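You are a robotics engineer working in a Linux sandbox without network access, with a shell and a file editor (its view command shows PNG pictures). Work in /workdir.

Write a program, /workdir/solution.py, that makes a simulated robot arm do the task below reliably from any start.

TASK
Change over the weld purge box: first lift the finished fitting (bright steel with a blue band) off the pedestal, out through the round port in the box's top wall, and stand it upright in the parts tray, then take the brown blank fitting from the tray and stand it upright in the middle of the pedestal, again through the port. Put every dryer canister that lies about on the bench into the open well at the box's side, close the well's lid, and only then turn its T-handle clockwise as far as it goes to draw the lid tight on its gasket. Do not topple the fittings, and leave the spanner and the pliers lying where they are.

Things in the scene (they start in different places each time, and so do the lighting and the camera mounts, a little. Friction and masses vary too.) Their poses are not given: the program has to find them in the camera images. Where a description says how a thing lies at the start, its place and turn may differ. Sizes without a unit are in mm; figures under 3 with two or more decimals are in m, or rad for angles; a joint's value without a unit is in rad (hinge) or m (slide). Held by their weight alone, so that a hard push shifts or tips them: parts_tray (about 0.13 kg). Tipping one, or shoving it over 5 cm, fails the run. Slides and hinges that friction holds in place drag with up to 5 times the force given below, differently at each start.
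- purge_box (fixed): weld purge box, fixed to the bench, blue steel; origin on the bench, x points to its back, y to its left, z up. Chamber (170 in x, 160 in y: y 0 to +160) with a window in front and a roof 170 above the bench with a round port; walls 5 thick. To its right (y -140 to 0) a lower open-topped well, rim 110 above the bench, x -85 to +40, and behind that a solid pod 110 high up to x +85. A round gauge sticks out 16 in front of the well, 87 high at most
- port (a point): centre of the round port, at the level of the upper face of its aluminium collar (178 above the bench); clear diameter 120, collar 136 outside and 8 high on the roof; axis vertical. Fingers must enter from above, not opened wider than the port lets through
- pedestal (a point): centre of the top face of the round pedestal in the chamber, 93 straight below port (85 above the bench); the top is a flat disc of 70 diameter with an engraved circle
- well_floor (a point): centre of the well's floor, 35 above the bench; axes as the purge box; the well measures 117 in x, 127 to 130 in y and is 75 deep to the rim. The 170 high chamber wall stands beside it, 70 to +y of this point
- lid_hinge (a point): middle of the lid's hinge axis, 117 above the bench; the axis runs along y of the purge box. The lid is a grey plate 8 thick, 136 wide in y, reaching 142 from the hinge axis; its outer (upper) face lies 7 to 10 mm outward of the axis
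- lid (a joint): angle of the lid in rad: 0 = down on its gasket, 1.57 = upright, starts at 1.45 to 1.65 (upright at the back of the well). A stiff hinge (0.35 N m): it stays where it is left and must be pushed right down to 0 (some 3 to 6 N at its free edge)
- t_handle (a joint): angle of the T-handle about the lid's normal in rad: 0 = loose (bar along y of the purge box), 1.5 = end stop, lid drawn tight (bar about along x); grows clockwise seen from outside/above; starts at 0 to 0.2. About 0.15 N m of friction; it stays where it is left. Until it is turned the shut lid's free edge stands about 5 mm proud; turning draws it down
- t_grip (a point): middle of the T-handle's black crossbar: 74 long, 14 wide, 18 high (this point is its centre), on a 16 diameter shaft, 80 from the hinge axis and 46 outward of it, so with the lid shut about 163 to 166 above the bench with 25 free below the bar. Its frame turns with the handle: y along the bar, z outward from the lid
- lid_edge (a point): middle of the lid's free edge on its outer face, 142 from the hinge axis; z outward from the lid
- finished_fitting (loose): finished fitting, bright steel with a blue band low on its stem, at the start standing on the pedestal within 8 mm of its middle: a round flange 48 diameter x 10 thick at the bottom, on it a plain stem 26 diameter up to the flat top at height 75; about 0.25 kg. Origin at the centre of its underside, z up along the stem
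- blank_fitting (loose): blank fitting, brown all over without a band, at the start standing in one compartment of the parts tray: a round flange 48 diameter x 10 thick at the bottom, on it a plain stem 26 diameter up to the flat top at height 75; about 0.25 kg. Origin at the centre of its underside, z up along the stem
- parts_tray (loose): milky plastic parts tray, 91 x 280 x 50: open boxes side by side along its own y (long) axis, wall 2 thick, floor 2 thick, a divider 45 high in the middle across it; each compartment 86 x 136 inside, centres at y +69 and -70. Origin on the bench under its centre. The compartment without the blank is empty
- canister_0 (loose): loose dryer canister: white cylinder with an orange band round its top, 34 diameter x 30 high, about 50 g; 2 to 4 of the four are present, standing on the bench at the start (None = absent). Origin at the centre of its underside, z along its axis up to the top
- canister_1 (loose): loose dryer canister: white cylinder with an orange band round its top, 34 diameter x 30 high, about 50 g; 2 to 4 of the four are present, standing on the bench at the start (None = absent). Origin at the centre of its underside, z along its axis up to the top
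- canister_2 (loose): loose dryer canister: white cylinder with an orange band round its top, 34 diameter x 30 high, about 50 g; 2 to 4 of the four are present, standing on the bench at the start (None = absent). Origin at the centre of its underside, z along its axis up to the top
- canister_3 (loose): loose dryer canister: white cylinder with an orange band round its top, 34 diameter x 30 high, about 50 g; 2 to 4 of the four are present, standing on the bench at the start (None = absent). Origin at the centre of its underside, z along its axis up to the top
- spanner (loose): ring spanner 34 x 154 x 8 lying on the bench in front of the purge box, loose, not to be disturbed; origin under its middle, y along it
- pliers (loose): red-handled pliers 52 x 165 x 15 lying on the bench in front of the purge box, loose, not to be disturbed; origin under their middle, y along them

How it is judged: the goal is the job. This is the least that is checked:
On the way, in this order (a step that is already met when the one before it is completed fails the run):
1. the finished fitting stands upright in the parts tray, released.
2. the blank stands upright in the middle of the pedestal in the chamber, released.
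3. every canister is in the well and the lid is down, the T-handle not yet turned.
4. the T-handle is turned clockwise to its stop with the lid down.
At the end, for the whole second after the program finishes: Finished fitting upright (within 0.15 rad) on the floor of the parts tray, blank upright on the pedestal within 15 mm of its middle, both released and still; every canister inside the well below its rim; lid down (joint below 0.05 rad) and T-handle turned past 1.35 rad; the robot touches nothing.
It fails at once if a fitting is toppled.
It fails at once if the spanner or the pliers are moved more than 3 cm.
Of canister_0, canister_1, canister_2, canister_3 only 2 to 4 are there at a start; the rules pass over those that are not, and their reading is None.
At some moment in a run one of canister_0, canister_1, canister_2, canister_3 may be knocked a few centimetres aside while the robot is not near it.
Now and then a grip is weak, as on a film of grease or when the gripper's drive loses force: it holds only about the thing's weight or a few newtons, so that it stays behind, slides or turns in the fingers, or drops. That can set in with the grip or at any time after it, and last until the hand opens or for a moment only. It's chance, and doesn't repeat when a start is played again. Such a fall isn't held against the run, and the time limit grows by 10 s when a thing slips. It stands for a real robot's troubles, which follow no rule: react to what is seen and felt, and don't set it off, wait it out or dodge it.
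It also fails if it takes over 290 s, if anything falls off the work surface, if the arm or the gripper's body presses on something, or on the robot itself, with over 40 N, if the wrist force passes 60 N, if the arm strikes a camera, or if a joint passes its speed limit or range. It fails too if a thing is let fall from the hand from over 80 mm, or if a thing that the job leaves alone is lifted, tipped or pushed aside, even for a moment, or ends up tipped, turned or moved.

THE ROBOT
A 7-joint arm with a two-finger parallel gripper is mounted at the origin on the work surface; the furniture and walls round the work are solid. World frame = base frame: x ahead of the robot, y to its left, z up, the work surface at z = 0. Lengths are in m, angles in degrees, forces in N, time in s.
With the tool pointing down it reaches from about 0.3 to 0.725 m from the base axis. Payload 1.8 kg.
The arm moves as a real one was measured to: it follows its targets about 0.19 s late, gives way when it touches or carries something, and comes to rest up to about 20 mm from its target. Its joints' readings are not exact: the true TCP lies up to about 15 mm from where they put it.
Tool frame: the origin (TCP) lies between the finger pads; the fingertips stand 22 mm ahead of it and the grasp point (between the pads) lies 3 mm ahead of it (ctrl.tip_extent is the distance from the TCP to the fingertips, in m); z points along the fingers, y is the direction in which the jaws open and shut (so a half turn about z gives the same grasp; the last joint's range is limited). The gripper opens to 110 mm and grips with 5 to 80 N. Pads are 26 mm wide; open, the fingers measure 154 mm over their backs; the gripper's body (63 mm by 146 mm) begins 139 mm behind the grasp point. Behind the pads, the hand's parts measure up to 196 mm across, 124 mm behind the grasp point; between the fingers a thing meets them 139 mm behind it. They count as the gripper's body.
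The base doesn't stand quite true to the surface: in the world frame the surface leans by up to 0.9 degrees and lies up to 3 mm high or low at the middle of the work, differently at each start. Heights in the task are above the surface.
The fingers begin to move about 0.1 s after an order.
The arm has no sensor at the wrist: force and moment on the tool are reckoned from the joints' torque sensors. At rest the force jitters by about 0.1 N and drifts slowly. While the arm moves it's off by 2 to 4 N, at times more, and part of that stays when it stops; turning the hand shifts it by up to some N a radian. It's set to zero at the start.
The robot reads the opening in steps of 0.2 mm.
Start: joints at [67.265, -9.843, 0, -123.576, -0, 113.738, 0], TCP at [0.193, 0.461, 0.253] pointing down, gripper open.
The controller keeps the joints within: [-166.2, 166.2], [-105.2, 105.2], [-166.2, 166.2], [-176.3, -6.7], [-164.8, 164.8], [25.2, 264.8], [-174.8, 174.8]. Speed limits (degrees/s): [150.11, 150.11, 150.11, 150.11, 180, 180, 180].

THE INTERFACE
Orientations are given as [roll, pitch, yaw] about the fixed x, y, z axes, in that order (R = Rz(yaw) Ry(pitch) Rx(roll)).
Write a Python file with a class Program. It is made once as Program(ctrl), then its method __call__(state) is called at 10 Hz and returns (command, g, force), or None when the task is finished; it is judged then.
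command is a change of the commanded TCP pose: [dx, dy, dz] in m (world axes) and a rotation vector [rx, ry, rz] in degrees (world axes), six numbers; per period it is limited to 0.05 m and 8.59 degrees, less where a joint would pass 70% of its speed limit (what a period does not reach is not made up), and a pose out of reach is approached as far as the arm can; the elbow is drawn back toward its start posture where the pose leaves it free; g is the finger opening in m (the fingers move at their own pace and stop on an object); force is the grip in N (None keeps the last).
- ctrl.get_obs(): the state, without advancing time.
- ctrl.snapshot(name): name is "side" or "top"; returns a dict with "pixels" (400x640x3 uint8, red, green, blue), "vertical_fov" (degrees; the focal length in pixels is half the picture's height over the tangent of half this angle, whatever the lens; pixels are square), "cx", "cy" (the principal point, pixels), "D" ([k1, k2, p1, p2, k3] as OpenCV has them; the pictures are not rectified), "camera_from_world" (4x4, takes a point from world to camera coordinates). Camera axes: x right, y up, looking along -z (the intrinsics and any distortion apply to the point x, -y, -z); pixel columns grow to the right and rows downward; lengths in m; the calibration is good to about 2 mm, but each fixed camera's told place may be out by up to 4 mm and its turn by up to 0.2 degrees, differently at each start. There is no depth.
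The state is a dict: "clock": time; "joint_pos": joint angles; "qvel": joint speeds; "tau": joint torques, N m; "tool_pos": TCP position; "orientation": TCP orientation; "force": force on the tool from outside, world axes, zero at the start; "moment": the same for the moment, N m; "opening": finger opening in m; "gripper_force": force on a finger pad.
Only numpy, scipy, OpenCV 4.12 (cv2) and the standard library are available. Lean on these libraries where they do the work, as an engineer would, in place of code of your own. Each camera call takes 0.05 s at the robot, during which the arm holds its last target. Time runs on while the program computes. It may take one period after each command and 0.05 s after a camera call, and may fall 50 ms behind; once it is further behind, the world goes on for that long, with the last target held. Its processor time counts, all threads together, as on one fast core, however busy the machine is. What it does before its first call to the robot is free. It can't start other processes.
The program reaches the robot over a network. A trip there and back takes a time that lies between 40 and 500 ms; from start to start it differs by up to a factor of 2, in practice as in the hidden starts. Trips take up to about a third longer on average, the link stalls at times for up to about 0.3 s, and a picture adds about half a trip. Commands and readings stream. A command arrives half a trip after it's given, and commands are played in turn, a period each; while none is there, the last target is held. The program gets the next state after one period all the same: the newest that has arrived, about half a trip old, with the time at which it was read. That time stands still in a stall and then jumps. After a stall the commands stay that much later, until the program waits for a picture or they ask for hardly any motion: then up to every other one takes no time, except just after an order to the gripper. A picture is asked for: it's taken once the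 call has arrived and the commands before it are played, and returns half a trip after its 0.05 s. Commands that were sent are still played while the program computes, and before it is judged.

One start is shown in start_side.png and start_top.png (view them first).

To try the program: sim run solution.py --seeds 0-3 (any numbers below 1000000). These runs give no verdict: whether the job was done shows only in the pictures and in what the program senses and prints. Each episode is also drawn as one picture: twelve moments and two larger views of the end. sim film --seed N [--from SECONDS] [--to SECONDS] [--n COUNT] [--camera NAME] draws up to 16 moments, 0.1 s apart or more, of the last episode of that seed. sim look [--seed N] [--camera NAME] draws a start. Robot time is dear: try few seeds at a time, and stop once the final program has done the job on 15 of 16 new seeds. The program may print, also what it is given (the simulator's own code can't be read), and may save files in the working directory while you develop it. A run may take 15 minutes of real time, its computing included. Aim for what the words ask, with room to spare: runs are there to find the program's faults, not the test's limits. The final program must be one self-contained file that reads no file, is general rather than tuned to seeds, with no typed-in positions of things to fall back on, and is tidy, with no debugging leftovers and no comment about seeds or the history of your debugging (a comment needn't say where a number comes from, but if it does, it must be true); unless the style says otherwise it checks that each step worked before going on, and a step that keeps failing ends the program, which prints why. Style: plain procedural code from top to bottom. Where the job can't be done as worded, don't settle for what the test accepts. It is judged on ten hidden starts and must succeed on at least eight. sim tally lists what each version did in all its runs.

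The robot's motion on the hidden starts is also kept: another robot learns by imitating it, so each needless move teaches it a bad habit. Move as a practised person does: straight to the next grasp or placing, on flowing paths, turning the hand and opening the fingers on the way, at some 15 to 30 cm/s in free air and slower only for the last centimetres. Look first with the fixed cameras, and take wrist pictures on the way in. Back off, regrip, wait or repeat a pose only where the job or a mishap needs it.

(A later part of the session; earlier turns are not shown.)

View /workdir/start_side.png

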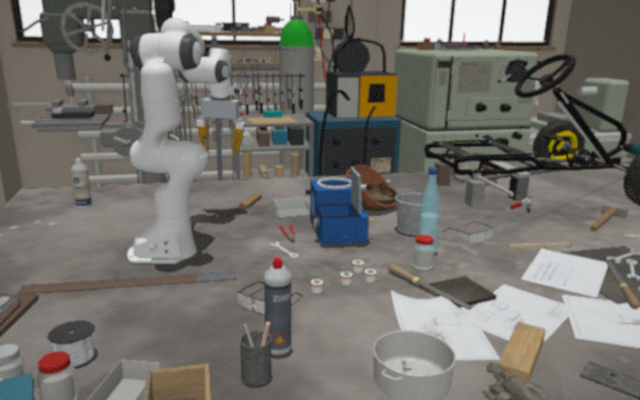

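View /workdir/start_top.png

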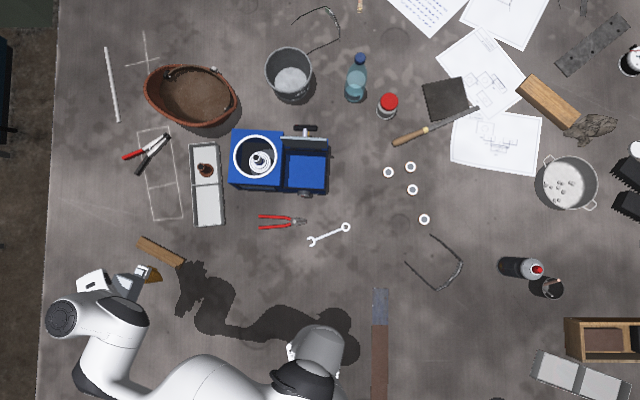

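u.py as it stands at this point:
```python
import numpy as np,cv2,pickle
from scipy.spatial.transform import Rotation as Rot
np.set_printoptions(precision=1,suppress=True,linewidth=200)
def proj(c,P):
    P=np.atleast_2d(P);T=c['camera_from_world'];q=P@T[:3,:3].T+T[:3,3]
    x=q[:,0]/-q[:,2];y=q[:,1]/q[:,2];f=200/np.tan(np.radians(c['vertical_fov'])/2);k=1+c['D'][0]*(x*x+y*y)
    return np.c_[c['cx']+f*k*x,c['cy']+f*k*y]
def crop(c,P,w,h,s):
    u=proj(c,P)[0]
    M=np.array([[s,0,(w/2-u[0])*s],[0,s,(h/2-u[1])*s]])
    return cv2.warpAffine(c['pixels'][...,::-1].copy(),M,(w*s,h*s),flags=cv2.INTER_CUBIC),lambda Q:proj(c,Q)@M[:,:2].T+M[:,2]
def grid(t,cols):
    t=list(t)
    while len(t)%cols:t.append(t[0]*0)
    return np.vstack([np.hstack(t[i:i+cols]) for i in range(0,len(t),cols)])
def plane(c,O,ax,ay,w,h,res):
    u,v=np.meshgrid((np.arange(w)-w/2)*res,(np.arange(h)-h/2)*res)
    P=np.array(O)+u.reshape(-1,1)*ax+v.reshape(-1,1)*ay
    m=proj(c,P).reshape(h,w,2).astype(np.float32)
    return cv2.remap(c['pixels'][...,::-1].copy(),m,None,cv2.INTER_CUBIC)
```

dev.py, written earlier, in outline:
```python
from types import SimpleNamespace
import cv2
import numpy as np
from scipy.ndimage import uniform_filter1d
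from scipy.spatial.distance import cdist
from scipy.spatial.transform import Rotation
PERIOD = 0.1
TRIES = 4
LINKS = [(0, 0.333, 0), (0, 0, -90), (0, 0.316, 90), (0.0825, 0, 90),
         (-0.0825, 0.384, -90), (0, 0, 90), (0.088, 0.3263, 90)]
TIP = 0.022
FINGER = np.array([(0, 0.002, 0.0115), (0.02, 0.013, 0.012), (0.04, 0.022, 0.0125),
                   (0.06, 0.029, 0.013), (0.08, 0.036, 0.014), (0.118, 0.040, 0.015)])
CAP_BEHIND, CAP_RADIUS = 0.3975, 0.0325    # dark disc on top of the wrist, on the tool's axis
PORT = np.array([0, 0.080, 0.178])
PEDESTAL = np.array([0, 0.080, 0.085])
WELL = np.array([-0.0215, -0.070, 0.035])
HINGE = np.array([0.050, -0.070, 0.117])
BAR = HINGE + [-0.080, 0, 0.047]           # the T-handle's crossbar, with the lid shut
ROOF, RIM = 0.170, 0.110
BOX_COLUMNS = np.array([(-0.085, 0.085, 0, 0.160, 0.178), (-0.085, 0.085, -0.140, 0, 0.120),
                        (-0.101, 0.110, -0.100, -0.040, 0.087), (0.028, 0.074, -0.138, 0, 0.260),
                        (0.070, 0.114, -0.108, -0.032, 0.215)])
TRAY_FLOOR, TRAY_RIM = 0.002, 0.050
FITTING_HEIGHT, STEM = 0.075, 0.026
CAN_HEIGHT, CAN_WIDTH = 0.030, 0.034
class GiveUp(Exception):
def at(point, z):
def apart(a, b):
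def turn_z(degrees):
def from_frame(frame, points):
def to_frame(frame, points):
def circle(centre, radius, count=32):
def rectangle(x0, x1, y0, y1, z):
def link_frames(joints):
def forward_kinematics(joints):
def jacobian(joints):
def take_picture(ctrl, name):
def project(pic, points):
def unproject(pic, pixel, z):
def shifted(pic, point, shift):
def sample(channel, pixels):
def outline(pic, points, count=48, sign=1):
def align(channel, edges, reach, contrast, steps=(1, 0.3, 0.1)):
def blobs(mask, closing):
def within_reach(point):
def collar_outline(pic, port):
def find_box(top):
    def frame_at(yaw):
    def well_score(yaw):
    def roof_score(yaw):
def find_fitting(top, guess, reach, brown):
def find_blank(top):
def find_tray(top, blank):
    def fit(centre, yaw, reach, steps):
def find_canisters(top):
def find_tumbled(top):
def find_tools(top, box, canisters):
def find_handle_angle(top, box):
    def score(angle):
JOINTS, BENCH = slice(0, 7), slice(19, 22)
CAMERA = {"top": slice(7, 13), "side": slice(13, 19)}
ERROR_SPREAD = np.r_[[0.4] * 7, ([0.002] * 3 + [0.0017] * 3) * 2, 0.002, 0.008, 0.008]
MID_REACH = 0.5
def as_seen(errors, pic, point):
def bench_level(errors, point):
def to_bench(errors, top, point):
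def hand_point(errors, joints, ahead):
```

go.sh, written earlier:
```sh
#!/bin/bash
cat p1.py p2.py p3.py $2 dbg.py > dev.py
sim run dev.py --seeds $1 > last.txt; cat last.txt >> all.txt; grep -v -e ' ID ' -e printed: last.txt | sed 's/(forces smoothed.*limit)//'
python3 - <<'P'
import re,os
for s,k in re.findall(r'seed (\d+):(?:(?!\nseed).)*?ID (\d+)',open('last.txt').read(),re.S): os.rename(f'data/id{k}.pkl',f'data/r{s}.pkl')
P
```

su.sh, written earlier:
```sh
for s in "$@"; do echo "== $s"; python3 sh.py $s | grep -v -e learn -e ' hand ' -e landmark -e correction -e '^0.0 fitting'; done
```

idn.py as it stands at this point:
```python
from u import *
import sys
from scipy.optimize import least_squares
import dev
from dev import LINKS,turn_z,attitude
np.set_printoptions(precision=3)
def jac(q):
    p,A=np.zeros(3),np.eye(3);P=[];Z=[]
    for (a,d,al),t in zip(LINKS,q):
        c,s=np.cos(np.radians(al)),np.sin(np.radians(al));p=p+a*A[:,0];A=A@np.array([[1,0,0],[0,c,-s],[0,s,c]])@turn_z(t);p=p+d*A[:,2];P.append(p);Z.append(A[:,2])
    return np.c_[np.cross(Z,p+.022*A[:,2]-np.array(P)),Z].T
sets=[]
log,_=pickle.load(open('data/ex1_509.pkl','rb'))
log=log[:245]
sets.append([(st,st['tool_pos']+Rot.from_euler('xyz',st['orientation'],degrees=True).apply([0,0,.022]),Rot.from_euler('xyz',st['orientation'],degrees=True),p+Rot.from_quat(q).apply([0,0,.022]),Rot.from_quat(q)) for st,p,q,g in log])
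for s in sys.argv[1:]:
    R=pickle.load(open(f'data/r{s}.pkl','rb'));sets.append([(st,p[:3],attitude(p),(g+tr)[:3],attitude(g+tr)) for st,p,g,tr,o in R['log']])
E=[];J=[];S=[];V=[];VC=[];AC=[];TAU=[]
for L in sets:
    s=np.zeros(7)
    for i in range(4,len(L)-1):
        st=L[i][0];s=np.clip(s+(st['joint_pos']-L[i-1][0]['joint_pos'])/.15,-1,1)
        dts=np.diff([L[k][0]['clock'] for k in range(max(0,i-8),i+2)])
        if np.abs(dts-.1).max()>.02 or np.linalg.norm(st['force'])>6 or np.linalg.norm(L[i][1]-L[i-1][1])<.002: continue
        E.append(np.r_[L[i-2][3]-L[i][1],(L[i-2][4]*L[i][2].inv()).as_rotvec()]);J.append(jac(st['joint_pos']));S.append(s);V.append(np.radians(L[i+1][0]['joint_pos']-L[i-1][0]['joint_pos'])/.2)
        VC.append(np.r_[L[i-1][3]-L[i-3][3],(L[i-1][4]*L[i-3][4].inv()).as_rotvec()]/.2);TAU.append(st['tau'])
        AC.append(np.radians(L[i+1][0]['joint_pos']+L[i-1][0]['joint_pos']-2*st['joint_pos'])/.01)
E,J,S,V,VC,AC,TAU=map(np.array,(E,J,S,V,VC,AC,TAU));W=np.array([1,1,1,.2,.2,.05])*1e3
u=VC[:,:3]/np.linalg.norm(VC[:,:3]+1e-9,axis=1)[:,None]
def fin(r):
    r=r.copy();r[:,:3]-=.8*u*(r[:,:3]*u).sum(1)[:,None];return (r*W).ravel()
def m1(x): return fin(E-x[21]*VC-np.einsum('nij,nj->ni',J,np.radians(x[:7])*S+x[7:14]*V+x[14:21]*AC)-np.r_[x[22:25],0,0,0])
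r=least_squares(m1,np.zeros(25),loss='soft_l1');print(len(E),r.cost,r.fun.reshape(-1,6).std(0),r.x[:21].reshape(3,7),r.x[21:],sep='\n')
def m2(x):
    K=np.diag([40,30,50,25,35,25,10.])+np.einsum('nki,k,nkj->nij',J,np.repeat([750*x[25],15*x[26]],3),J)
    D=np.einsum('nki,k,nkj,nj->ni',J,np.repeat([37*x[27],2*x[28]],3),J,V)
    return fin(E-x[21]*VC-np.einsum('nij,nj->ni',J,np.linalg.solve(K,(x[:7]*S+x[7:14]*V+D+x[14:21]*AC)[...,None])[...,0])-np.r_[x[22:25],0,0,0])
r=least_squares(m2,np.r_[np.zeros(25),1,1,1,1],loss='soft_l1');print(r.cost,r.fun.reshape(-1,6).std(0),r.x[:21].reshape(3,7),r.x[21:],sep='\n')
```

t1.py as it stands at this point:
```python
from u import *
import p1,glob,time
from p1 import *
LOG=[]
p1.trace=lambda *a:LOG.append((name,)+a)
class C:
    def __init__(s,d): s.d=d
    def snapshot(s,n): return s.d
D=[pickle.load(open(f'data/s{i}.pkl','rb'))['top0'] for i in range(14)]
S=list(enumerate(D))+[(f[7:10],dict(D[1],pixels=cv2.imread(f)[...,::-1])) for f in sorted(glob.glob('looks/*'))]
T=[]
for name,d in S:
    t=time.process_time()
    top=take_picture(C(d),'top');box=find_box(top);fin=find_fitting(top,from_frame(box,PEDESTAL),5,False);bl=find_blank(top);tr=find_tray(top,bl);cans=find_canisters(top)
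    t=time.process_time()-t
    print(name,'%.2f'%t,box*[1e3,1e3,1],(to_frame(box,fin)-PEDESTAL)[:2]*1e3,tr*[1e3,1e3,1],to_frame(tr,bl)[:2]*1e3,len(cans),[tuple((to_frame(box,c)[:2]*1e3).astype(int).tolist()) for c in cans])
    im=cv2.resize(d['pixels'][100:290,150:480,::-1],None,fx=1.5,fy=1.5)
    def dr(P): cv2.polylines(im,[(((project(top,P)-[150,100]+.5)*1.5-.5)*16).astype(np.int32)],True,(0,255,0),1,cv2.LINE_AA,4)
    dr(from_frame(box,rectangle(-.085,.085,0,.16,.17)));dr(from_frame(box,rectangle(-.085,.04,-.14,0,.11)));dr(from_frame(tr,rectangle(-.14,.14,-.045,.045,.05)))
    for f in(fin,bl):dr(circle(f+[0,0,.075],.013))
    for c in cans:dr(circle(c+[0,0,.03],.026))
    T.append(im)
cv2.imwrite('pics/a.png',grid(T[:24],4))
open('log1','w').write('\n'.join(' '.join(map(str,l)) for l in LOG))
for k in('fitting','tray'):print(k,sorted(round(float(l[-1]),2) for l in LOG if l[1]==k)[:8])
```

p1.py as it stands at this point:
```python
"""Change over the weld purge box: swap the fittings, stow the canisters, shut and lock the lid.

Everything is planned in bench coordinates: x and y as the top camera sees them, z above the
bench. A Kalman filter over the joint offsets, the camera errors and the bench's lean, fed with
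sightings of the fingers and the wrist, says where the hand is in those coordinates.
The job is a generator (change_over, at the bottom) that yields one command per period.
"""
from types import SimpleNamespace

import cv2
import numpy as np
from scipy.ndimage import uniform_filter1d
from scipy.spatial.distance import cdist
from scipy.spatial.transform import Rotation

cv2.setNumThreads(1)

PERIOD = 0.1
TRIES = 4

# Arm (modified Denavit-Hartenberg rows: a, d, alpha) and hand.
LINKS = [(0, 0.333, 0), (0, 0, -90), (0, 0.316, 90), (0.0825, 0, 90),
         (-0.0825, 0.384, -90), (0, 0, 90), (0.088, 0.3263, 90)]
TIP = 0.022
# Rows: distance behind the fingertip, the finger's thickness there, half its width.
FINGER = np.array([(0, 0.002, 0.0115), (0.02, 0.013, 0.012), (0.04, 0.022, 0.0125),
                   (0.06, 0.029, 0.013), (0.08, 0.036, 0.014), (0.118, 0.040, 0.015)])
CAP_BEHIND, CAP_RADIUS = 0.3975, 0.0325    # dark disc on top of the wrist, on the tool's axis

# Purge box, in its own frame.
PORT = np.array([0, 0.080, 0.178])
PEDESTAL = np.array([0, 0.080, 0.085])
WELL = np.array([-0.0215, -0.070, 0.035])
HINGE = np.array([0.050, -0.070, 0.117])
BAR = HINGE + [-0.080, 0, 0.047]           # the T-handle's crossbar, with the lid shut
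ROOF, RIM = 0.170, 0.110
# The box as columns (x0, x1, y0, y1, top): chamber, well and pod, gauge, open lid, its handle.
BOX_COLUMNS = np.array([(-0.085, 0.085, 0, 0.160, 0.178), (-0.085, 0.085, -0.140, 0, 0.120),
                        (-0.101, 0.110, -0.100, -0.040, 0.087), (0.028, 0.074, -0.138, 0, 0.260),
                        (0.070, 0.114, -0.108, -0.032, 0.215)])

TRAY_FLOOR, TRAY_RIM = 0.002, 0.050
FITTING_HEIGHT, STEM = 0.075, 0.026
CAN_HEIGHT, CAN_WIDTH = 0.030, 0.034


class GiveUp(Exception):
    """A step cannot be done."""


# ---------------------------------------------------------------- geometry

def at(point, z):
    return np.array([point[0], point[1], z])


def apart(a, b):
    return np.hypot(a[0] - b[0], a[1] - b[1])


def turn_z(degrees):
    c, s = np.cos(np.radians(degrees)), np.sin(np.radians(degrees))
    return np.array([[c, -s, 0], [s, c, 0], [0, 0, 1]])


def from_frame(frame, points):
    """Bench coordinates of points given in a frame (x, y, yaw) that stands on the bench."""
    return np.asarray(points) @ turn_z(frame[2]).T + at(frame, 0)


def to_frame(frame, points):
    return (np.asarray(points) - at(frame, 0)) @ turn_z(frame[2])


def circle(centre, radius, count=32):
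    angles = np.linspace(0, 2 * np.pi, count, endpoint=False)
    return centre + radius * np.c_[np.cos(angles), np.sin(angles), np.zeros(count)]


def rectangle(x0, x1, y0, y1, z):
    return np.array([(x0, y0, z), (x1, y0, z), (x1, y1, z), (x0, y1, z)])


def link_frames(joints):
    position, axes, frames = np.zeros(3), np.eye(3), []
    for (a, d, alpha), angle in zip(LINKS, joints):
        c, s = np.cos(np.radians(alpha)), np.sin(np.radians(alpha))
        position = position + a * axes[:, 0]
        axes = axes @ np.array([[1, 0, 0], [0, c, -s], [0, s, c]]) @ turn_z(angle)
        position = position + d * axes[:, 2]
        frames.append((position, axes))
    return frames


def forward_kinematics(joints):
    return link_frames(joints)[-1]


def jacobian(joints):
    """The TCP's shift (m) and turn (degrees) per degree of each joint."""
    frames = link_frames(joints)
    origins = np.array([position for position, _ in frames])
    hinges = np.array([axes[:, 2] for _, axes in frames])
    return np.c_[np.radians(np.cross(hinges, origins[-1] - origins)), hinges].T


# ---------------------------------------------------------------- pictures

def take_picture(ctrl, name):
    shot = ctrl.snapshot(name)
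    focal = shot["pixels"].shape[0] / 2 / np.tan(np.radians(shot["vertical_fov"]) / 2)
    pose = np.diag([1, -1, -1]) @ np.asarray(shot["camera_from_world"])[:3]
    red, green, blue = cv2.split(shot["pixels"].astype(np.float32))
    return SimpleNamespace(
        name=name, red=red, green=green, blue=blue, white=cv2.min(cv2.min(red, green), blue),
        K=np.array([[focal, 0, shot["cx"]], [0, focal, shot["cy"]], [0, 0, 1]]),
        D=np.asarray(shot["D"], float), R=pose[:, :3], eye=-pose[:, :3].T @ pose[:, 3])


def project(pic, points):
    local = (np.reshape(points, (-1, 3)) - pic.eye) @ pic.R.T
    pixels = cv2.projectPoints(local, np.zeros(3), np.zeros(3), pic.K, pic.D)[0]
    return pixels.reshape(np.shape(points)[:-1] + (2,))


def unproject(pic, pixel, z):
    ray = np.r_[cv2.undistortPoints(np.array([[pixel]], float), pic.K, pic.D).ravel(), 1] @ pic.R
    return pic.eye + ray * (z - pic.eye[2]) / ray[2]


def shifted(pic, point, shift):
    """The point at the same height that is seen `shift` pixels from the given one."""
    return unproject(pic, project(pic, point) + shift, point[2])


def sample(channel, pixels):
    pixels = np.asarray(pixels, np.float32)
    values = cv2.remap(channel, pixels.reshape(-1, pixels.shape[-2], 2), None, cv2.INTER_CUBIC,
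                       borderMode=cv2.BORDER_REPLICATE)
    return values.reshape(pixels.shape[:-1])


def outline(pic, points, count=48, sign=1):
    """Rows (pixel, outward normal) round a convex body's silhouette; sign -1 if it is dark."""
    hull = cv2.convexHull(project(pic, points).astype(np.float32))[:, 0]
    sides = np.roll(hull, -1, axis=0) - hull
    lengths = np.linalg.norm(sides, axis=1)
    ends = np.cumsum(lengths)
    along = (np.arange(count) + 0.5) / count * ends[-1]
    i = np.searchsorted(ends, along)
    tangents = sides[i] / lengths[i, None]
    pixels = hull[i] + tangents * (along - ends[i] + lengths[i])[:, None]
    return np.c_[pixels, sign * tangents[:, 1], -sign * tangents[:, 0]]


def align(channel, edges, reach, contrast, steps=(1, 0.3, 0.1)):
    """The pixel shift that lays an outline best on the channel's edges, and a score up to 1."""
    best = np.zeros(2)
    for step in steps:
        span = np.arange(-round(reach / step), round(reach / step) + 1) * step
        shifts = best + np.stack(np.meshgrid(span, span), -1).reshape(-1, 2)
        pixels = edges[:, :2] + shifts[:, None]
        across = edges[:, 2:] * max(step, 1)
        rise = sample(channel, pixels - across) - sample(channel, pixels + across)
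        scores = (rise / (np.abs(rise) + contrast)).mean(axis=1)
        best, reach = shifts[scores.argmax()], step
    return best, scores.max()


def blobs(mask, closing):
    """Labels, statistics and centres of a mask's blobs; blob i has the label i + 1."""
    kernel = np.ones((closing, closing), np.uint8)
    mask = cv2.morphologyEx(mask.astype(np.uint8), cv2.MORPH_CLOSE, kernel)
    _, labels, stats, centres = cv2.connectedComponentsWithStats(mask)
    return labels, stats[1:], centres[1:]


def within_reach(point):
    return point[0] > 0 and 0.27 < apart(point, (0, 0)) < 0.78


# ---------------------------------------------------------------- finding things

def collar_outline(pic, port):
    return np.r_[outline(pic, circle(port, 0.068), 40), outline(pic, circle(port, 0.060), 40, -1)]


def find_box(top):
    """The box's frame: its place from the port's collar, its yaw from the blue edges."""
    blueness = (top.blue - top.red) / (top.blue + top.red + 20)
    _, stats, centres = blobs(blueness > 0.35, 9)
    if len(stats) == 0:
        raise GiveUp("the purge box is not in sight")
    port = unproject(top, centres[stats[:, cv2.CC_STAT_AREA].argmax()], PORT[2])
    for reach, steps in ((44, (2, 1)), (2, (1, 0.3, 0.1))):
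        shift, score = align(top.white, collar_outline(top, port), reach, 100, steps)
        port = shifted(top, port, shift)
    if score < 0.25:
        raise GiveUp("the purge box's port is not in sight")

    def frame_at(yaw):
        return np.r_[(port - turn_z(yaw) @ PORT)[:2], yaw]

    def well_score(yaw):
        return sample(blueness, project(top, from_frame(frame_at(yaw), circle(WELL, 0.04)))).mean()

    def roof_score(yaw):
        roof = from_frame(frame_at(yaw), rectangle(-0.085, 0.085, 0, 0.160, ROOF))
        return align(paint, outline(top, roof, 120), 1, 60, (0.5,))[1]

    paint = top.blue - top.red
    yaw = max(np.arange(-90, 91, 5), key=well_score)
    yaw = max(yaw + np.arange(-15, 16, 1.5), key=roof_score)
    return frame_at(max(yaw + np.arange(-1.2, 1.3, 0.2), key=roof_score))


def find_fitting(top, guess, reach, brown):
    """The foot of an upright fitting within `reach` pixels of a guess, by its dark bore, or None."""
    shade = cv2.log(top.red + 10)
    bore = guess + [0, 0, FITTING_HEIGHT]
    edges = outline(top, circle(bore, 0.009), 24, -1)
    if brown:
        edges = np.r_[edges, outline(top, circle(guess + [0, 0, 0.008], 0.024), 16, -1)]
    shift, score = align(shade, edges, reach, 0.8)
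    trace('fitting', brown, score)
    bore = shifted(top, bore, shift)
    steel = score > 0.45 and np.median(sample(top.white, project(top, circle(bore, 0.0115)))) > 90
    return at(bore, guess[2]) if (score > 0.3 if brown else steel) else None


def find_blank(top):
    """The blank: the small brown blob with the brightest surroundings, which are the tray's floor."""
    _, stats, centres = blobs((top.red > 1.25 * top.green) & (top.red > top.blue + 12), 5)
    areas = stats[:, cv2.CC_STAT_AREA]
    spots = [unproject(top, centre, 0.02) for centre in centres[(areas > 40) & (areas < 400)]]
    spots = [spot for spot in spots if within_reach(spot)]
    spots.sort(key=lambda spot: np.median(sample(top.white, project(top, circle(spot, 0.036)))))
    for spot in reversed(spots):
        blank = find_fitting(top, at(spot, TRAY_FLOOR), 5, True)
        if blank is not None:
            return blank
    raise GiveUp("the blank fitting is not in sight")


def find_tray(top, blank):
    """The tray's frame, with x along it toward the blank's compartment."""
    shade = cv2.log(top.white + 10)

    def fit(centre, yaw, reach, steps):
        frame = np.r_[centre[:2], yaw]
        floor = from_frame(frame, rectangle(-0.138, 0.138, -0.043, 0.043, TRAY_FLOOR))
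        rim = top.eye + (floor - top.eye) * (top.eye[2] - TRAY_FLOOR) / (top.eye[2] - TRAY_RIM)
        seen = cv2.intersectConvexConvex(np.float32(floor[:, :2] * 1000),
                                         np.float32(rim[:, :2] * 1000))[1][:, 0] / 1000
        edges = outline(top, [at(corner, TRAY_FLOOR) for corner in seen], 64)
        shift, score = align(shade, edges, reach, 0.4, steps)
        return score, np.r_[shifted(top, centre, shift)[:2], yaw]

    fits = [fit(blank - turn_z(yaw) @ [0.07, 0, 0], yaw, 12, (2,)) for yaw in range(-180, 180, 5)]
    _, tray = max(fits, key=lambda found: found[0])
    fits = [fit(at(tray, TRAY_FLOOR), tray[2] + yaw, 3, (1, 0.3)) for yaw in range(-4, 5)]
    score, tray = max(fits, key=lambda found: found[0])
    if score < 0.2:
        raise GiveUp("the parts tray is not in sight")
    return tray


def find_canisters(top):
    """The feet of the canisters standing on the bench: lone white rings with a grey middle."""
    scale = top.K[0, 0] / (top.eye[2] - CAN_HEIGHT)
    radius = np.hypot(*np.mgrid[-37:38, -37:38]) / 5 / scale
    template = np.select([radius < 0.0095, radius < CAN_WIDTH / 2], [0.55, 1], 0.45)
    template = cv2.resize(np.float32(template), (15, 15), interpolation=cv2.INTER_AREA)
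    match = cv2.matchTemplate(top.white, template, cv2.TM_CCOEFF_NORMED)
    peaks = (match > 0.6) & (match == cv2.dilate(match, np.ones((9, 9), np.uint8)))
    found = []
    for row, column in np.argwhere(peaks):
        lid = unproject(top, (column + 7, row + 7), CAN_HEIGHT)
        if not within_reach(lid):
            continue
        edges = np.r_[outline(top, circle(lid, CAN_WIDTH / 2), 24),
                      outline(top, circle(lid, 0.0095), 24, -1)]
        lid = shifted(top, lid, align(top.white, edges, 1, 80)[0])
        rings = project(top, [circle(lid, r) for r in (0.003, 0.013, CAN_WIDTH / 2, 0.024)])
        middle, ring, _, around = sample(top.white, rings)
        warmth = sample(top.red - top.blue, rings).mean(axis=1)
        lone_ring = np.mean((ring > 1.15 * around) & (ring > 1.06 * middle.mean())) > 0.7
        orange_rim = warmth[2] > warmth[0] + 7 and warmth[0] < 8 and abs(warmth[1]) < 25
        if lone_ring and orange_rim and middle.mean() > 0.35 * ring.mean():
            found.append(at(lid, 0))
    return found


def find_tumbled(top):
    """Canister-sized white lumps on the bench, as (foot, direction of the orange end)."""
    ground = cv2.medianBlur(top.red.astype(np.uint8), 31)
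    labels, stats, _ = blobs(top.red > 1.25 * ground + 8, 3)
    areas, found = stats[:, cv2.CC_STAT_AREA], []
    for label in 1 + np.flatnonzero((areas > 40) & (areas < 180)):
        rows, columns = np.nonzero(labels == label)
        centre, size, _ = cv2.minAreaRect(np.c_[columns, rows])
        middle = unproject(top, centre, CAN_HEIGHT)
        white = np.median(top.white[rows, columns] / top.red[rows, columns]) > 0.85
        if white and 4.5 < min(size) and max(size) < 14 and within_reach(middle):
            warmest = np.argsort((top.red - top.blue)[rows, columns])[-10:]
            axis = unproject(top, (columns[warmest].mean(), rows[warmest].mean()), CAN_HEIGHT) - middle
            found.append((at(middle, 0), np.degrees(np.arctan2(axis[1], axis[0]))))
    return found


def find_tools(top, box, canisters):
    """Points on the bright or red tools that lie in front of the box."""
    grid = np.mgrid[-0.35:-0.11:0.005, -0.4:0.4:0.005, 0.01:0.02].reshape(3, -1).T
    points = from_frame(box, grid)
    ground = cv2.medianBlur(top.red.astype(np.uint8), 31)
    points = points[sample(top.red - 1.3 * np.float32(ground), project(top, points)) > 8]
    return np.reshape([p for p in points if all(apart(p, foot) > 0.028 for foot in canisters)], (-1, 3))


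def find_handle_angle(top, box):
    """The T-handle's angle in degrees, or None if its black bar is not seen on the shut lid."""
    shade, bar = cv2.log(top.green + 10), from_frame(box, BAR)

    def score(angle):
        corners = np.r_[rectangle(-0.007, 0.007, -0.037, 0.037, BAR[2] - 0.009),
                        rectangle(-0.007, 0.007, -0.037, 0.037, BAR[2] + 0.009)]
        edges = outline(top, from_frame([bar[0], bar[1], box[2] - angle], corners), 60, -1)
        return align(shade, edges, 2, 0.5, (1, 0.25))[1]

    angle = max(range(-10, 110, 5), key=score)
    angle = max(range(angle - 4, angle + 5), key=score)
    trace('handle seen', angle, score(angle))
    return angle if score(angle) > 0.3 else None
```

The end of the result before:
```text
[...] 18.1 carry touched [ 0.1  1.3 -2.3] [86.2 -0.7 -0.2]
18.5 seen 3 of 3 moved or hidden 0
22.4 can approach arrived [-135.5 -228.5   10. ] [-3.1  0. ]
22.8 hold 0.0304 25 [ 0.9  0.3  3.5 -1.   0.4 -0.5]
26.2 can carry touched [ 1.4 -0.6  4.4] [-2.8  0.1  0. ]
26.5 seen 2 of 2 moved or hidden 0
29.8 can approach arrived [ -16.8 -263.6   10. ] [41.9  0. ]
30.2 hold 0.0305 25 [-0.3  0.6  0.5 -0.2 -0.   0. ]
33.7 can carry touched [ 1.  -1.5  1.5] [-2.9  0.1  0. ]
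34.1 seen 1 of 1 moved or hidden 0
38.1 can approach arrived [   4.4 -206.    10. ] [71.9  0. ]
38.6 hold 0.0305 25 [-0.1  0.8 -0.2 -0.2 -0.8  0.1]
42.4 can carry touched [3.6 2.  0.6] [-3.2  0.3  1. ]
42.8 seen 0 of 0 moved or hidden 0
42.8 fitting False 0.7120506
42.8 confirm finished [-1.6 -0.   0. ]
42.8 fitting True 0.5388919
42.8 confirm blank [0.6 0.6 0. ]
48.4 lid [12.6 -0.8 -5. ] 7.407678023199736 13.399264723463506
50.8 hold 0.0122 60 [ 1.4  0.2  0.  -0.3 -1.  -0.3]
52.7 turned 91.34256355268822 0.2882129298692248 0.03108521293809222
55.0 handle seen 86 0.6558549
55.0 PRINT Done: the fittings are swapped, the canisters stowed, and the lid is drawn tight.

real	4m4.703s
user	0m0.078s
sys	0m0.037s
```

```bash
cd /workdir; sed -i 's|np.median(top.white\[rows, columns\] / top.red\[rows, columns\]) > 0.85|np.median(top.white[rows, columns] - 0.85 * top.red[rows, columns]) > 0|' p1.py
cat > inj.py <<'E'

_cl=close_lid
def close_lid(bot):
    yield from stand_back_and_look(bot,1)
    _R['well']=_R['pics'][-1][2]
    yield from _cl(bot)
_P2=Program
class Program(_P2):
    done=set(); n=0; weak=False
    def __call__(s,st):
        r=_P2.__call__(s,st)
        if r is None: return r
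        b=s.bot;c,g,f=r; k=int(_R['pics'][0][2]['pixels'].sum())%3
        x,y,z=to_frame(b.box,b.pose[:3]); held=g==0 and st['gripper_force']>15 and st['opening']>.018
        ev=None
        if held and f==STEM_GRIP:
            if 'a' not in s.done and z>.135: ev='a'
            elif 'b' not in s.done and y>.17 and .05<z<.08 and b.goals[-1][2]>z+.02: ev='b'
        if held and f==CAN_GRIP:
            if 'c' not in s.done and z>.06+.03*k: ev='c'
            elif 'd' not in s.done and 'c' in s.done and not s.n and y>-.13+.02*k: ev='d'
            elif 'e' not in s.done and 'd' in s.done and z<.02: ev='e'
        if ev and not s.n:
            s.done.add(ev); print('INJECT',ev)
            if ev=='e' or ev=='ab'[k%2]: s.weak=True
            else: s.n=4
        if g>0: s.weak=False
        if s.weak: f=5
        if s.n: s.n-=1; g=.045 if s.n else g
        return c,g,f
E
./go.sh 6-11 inj.py; bash su.sh 6 7 8 9 10 11 | grep -v -e fitting\ [FT] -e ' hold 0' -e PRINT
python3 - <<'E'
from u import *
from dev import from_frame
T=[]
for s in range(6,12):
    R=pickle.load(open(f'data/r{s}.pkl','rb'));ts=[float(l.split()[0]) for l in R['txt'] if ' standing ' in l and 'PRINT' not in l]
    P=[d for t,n,d,_ in R['pics'] if n=='top' and any(abs(t-x)<.06 for x in ts)][:2];P+=[R['pics'][-1][2]]*(2-len(P))+[R.get('well',R['pics'][-1][2])]
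    T+=[crop(d,from_frame(R['box'],[-.03,-.12,0]),220,90,3)[0] for d in P]
cv2.imwrite('pics/a.png',grid(T,3))
E
```

View /workdir/pics/a.png

```text
seed 6: ran (12.1 s, 0.12 s of it while the program computed)
  peaks : {'wrist_N': 4.19, 'joint_speed': 0.27}
    6.3 INJECT a
    6.6 The grip has faded; taking a fresh hold.
    8.1 The finished fitting is not in the fingers; looking for it.
    10.3 Stopped: the finished fitting is not to be seen standing anywhere.
seed 7: ran (98.72 s, 0.36 s of it while the program computed)
  peaks : {'wrist_N': 24.53, 'joint_speed': 0.44}
    6.0 INJECT a
    6.2 The grip has faded; taking a fresh hold.
    17.1 INJECT b
    17.7 The grip has faded; taking a fresh hold.
    19.4 The blank fitting is not in the fingers; looking for it.
    37.1 INJECT c
    37.7 A canister is not in the fingers; looking for it.
    46.5 INJECT d
    47.3 A canister is not in the fingers; looking for it.
    55.7 INJECT e
    56.0 The grip has faded; taking a fresh hold.
    77.8 A canister is not in the fingers; looking for it.
    82.7 A canister is not in the fingers; looking for it.
    88.2 A canister is not in the fingers; looking for it.
    95.1 A canister is not in the fingers; looking for it.
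    97.0 Stopped: a canister has gone out of sight or reach.
seed 8: ran (73.94 s, 0.12 s of it while the program computed)
  peaks : {'wrist_N': 10.42, 'joint_speed': 0.24}
    6.0 INJECT a
    6.2 The grip has faded; taking a fresh hold.
    17.3 INJECT b
    17.9 The grip has faded; taking a fresh hold.
    20.0 The blank fitting is not in the fingers; looking for it.
    27.3 The blank fitting is not in the fingers; looking for it.
    34.3 The blank fitting is not in the fingers; looking for it.
    41.1 The blank fitting is not in the fingers; looking for it.
    48.0 The blank fitting is not in the fingers; looking for it.
    55.0 The blank fitting is not in the fingers; looking for it.
    62.2 The blank fitting is not in the fingers; looking for it.
    69.0 The blank fitting is not in the fingers; looking for it.
    72.1 Stopped: the blank fitting cannot be brought to its place.
seed 9: ran (88.75 s, 0.23 s of it while the program computed)
  peaks : {'wrist_N': 20.57, 'joint_speed': 0.47}
    5.0 The grip has faded; taking a fresh hold.
    7.0 INJECT a
    7.2 The grip has faded; taking a fresh hold.
    16.7 INJECT b
    17.0 The grip has faded; taking a fresh hold.
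    18.0 The blank fitting is not in the fingers; looking for it.
    35.1 INJECT c
    35.7 A canister is not in the fingers; looking for it.
    44.1 INJECT d
    44.7 A canister is not in the fingers; looking for it.
    47.4 It is not on the bench: it has dropped into the well.
    52.9 INJECT e
    53.4 The grip has faded; taking a fresh hold.
    87.0 Done: the fittings are swapped, the canisters stowed, and the lid is drawn tight.
seed 10: ran (71.31 s, 0.23 s of it while the program computed)
  peaks : {'wrist_N': 17.21, 'joint_speed': 0.28}
    6.2 INJECT a
    14.0 INJECT b
    14.5 The grip has faded; taking a fresh hold.
    15.9 The blank fitting is not in the fingers; looking for it.
    34.3 INJECT c
    34.9 A canister is not in the fingers; looking for it.
    43.3 INJECT d
    43.9 A canister is not in the fingers; looking for it.
    51.4 INJECT e
    51.7 The grip has faded; taking a fresh hold.
    67.9 A canister is not in the fingers; looking for it.
    69.6 Stopped: a canister has gone out of sight or reach.
seed 11: ran (97.47 s, 0.31 s of it while the program computed)
  peaks : {'wrist_N': 17.13, 'joint_speed': 0.45}
    5.6 INJECT a
    5.9 The grip has faded; taking a fresh hold.
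    16.3 INJECT b
    16.7 The grip has faded; taking a fresh hold.
    18.0 The blank fitting is not in the fingers; looking for it.
    37.6 INJECT c
    38.2 A canister is not in the fingers; looking for it.
    45.4 The grip has faded; taking a fresh hold.
    58.6 INJECT d
    59.4 A canister is not in the fingers; looking for it.
    62.0 It is not on the bench: it has dropped into the well.
    66.5 INJECT e
    66.8 The grip has faded; taking a fresh hold.
    95.7 Done: the fittings are swapped, the canisters stowed, and the lid is drawn tight.
seed 6 drawn, picture: /workdir/pics/film_32_6.png
seed 7 drawn, picture: /workdir/pics/film_32_7.png
seed 8 drawn, picture: /workdir/pics/film_32_8.png
seed 9 drawn, picture: /workdir/pics/film_32_9.png
seed 10 drawn, picture: /workdir/pics/film_32_10.png
seed 11 drawn, picture: /workdir/pics/film_32_11.png
6 run
== 6
0.0 box [573.7 -17.1  -1.4] fin [ 5.3 81.5 85. ] cans [array([  -7.3, -292.4]), array([ -75. , -491.8]), array([-138.7, -240.9]), array([-242.6, -338.5])]
6.6 carry weak [ 123.5 -202.3  150.5] [95.7 -0.4  1.1]
== 7
0.0 box [559.9  -0.9  -3.8] fin [-1.4 83.8 85. ] cans [array([  32.1, -286. ]), array([  30.3, -374.8]), array([ -36.6, -289.9]), array([-127.6, -492.1])]
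6.2 carry weak [  80.2 -193.3  133.4] [87.6 -0.3  1.4]
12.4 carry touched [0.  1.2 2.7] [87.1 -0.1  0.1]
17.7 carry weak [ 63.7 188.3  41.7] [87.1  0.7 -0.3]
31.0 carry touched [-0.6  0.3 -2.1] [87.8 -0.2  0.2]
31.4 seen 4 of 4 moved or hidden 1
35.5 can approach arrived [  32.1 -286.    10. ] [-3.8  0. ]
37.7 can carry lost [ -33.4 -155.2  123.7] [-3.5  0.8  0.3]
39.9 standing [[ 565.4 -376.9    0. ]
 [ 455.9 -312.3    0. ]
 [ 400.1 -483.4    0. ]] lying [(array([ 609.9, -334.8,    0. ]), np.float64(-136.86754361551178))]
39.9 seen 3 of 4 moved or hidden 1
43.7 can approach arrived [ -83.1 -317.6   10. ] [-3.8  0. ]
47.3 can carry lost [-0.8 -0.4 26.1] [-3.9 -0.   0.1]
50.4 standing [[ 565.4 -376.9    0. ]
 [ 400.1 -483.4    0. ]] lying [(array([467.9, 156.4,   0. ]), np.float64(154.2832224107841)), (array([ 609.9, -334.8,    0. ]), np.float64(-111.21902812809178))]
50.4 seen 2 of 4 moved or hidden 2
55.3 can approach arrived [-127.6 -492.1   10. ] [-3.8  0. ]
56.0 can carry weak [-149.1 -413.3  -32.4] [-2.7 -0.4 -0.1]
61.4 can carry touched [1.3 0.4 2.5] [-3.8  0.2  0.3]
61.8 seen 1 of 3 moved or hidden 2
65.6 can approach arrived [  30.3 -374.8   10. ] [11.2  0. ]
69.1 can carry bumped [ 3.  -6.1 34. ] [-3.5 -0.3 -0.1]
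69.4 seen 0 of 2 moved or hidden 2
72.5 can approach arrived [  72.  -329.8   10. ] [-21.2   0. ]
76.2 can carry touched [ 2.5 -1.4  1.7] [-3.7  0.   0.2]
76.5 seen 0 of 1 moved or hidden 1
77.8 can approach bumped [-102.2  150.8   10. ] [-25.7 -10. ]
79.5 standing [] lying [(array([599.8, 313.7,   0. ]), np.float64(-5.91813726835448))]
79.5 seen 0 of 1 moved or hidden 1
82.7 can approach bumped [ 18.9 316.6  10. ] [-5.9  0. ]
85.0 standing [] lying [(array([475.9, 180.8,   0. ]), np.float64(-65.16960491292937))]
85.0 seen 0 of 1 moved or hidden 1
88.2 can approach bumped [-95.9 175.7  10. ] [-65.2 -10. ]
89.9 standing [] lying [(array([463.3, 169.2,   0. ]), np.float64(-150.13025565751806))]
89.9 seen 0 of 1 moved or hidden 1
94.6 can approach arrived [-107.7  163.3   10. ] [-60.1 -10. ]
97.0 standing [] lying []
== 8
0.0 box [587.3  97.    4.2] fin [ 4.  79.1 85. ] cans [array([ -36. , -461.8]), array([-135. , -435.1]), array([-165.4, -569.1])]
6.2 carry weak [ 261.2 -171.   127.2] [88.   0.2  1.5]
12.6 carry touched [-0.1  1.5  2.6] [87.4  0.2  0.2]
17.9 carry weak [-105.3  156.6   49. ] [87.6  0.5 -0.3]
== 9
0.0 box [528.7  69.4   3.9] fin [ 2.4 84.5 85. ] cans [array([  18.7, -422.7]), array([ -22.8, -290.7]), array([-154.5, -544.3])]
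5.0 carry weak [  91.9 -225.9   84.2] [83.9 -0.1  0.8]
7.2 carry weak [  92.  -224.4  136.1] [84.2 -0.3  1.4]
12.9 carry touched [-0.9  1.4  7.3] [83.9  0.2  0.1]
17.0 carry weak [ 34.9 210.6 -14.1] [83.9  0.4  0.1]
29.5 carry touched [-0.4 -0.2 -1.2] [84.4 -0.   0.1]
29.8 seen 3 of 3 moved or hidden 0
33.8 can approach arrived [  18.7 -422.7   10. ] [3.9 0. ]
35.7 can carry lost [   9.  -241.4   97.2] [ 3.7 -0.  -0.1]
38.3 standing [[ 525.8 -222.2    0. ]
 [ 358.4 -439.8    0. ]] lying [(array([ 576.9, -352.4,    0. ]), np.float64(-69.0100718095546))]
38.3 seen 2 of 3 moved or hidden 1
42.0 can approach arrived [ -22.8 -290.7   10. ] [3.9 0. ]
44.7 can carry lost [-0.3 -3.1 73.7] [ 4.  -0.2 -0.1]
47.4 standing [[ 358.4 -439.8    0. ]] lying [(array([ 577.6, -352.1,    0. ]), np.float64(-73.37957117368235))]
47.4 seen 1 of 2 moved or hidden 1
52.6 can approach arrived [-204.6 -496.4   10. ] [3.9 0. ]
53.4 can carry weak [-124.  -421.3  -35.1] [ 5.1 -0.2  1.6]
61.1 can carry touched [ 0.3 -9.9 -1.1] [ 4.  -0.2 -0.4]
61.5 seen 0 of 1 moved or hidden 1
65.2 can approach arrived [  20.1 -423.8   10. ] [16.6  0. ]
70.5 can carry touched [ 0.2  0.1 -1. ] [ 3.9 -0.  -0. ]
70.9 seen 0 of 0 moved or hidden 0
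70.9 confirm finished [-2.9 -1.4  0. ]
70.9 confirm blank [-0.6  0.6  0. ]
80.7 lid [ 7.3  0.8 -7. ] 7.841917578361042 15.556052544298234
84.9 turned 90.28332638751596 0.7292943888366608 0.4045880847685523
87.0 handle seen 86 0.71950984
== 10
0.0 box [595.   51.7  -4.6] fin [ 0.5 77.2 85. ] cans [array([  12.9, -258. ]), array([-137.5, -493.1]), array([-161.1, -383.9])]
9.7 carry touched [-3.3  0.4  4.5] [88.3  0.2  0.8]
14.5 carry weak [-42.4 256.4  23.7] [88.   0.3 -0.3]
28.1 carry touched [-2.4 -0.1 -2.7] [88.7 -0.1  0.1]
28.6 seen 3 of 3 moved or hidden 1
32.6 can approach arrived [  12.9 -258.    10. ] [-4.6  0. ]
34.9 can carry lost [ -38.4 -129.5  123.1] [-4.5  1.   0.2]
37.0 standing [[ 562.9 -186.2    0. ]
 [ 447.  -326.2    0. ]
 [ 418.4 -428.8    0. ]] lying []
37.0 seen 3 of 3 moved or hidden 0
40.8 can approach arrived [ -12.9 -239.7   10. ] [-4.6  0. ]
43.9 can carry lost [ 0.1 -1.7 47.8] [-4.6 -0.1  0.1]
46.8 standing [[ 447.  -326.2    0. ]
 [ 418.4 -428.8    0. ]] lying [(array([461. , 343.4,   0. ]), np.float64(-34.33040465024742))]
46.8 seen 2 of 3 moved or hidden 1
51.0 can approach arrived [-117.3 -388.5   10. ] [-4.6  0. ]
51.7 can carry weak [-134.8 -305.7  -32.2] [-5.  -0.3  0.4]
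57.0 can carry touched [2.6 0.3 2.9] [-4.6  0.2  0.1]
57.4 seen 1 of 2 moved or hidden 1
61.8 can approach arrived [-137.5 -493.1   10. ] [-4.6  0. ]
66.1 can carry touched [ 2.4 -0.8  3. ] [-4.6  0.1 -0. ]
66.4 seen 0 of 1 moved or hidden 1
67.9 can approach bumped [-157.  280.   10.] [55.7  0. ]
69.6 standing [] lying []
== 11
0.0 box [442.9  97.   -6.3] fin [-3.2 84.1 85. ] cans [array([ 153. , -546.1]), array([ 111.5, -406.5]), array([  31.4, -414.8]), array([ -29.8, -393.5])]
5.9 carry weak [  47.6 -160.8  150.1] [90.3 -0.3  1.2]
12.1 carry touched [ 0.2 -2.6  7.2] [90.1 -0.4  0.5]
16.7 carry weak [100.  170.4   6.6] [90.2  0.5 -0.4]
30.4 carry touched [ 0.3 -0.6 -2.1] [90.2 -0.3  0. ]
30.8 seen 4 of 4 moved or hidden 1
35.6 can approach arrived [ 204.1 -527.2   10. ] [-6.3  0. ]
38.2 can carry lost [ -15.4 -216.4  112.9] [-6.4  1.  -0. ]
40.6 standing [[ 509.2 -319.2    0. ]
 [ 428.6 -318.7    0. ]
 [ 370.1 -290.8    0. ]
 [ 335.  -186.1    0. ]] lying []
40.6 seen 4 of 4 moved or hidden 0
44.7 can approach arrived [ 111.5 -406.5   10. ] [-6.3  0. ]
45.4 can carry weak [  83.3 -345.1  -33.4] [-6.3  0.1 -0.1]
51.3 can carry arrived [ 0.9 -0.1 -6.7] [-6.1  0.1 -0.1]
51.7 seen 2 of 3 moved or hidden 1
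55.5 can approach arrived [  31.4 -414.8   10. ] [-6.3  0. ]
59.4 can carry lost [ 2.5 -2.4 27.4] [-6.7 -0.1  0.7]
62.0 standing [[ 370.1 -290.8    0. ]
 [ 335.  -186.1    0. ]] lying []
62.0 seen 2 of 2 moved or hidden 0
66.1 can approach arrived [ -29.8 -393.5   10. ] [-6.3  0. ]
66.8 can carry weak [ -58.2 -318.   -33. ] [-6.5 -0.3 -0. ]
72.3 can carry touched [ 0.5 -0.7 31.9] [-5.9  0.2 -0.4]
72.7 seen 1 of 1 moved or hidden 0
75.8 can approach arrived [ -76.2 -293.3   10. ] [-6.3  0. ]
79.7 can carry touched [ 0.7 -2.1 32.4] [-5.8 -0.  -0.2]
80.0 seen 0 of 0 moved or hidden 0
80.0 confirm finished [-3.1 -1.4  0. ]
80.0 confirm blank [-1.2 -0.6  0. ]
89.2 lid [ 8.2 -0.3 -8.7] 7.869512956263182 13.502329534701488
93.5 turned 91.89750206847727 0.5604361178571291 0.3094879104748168
95.7 handle seen 86 0.7028032
```

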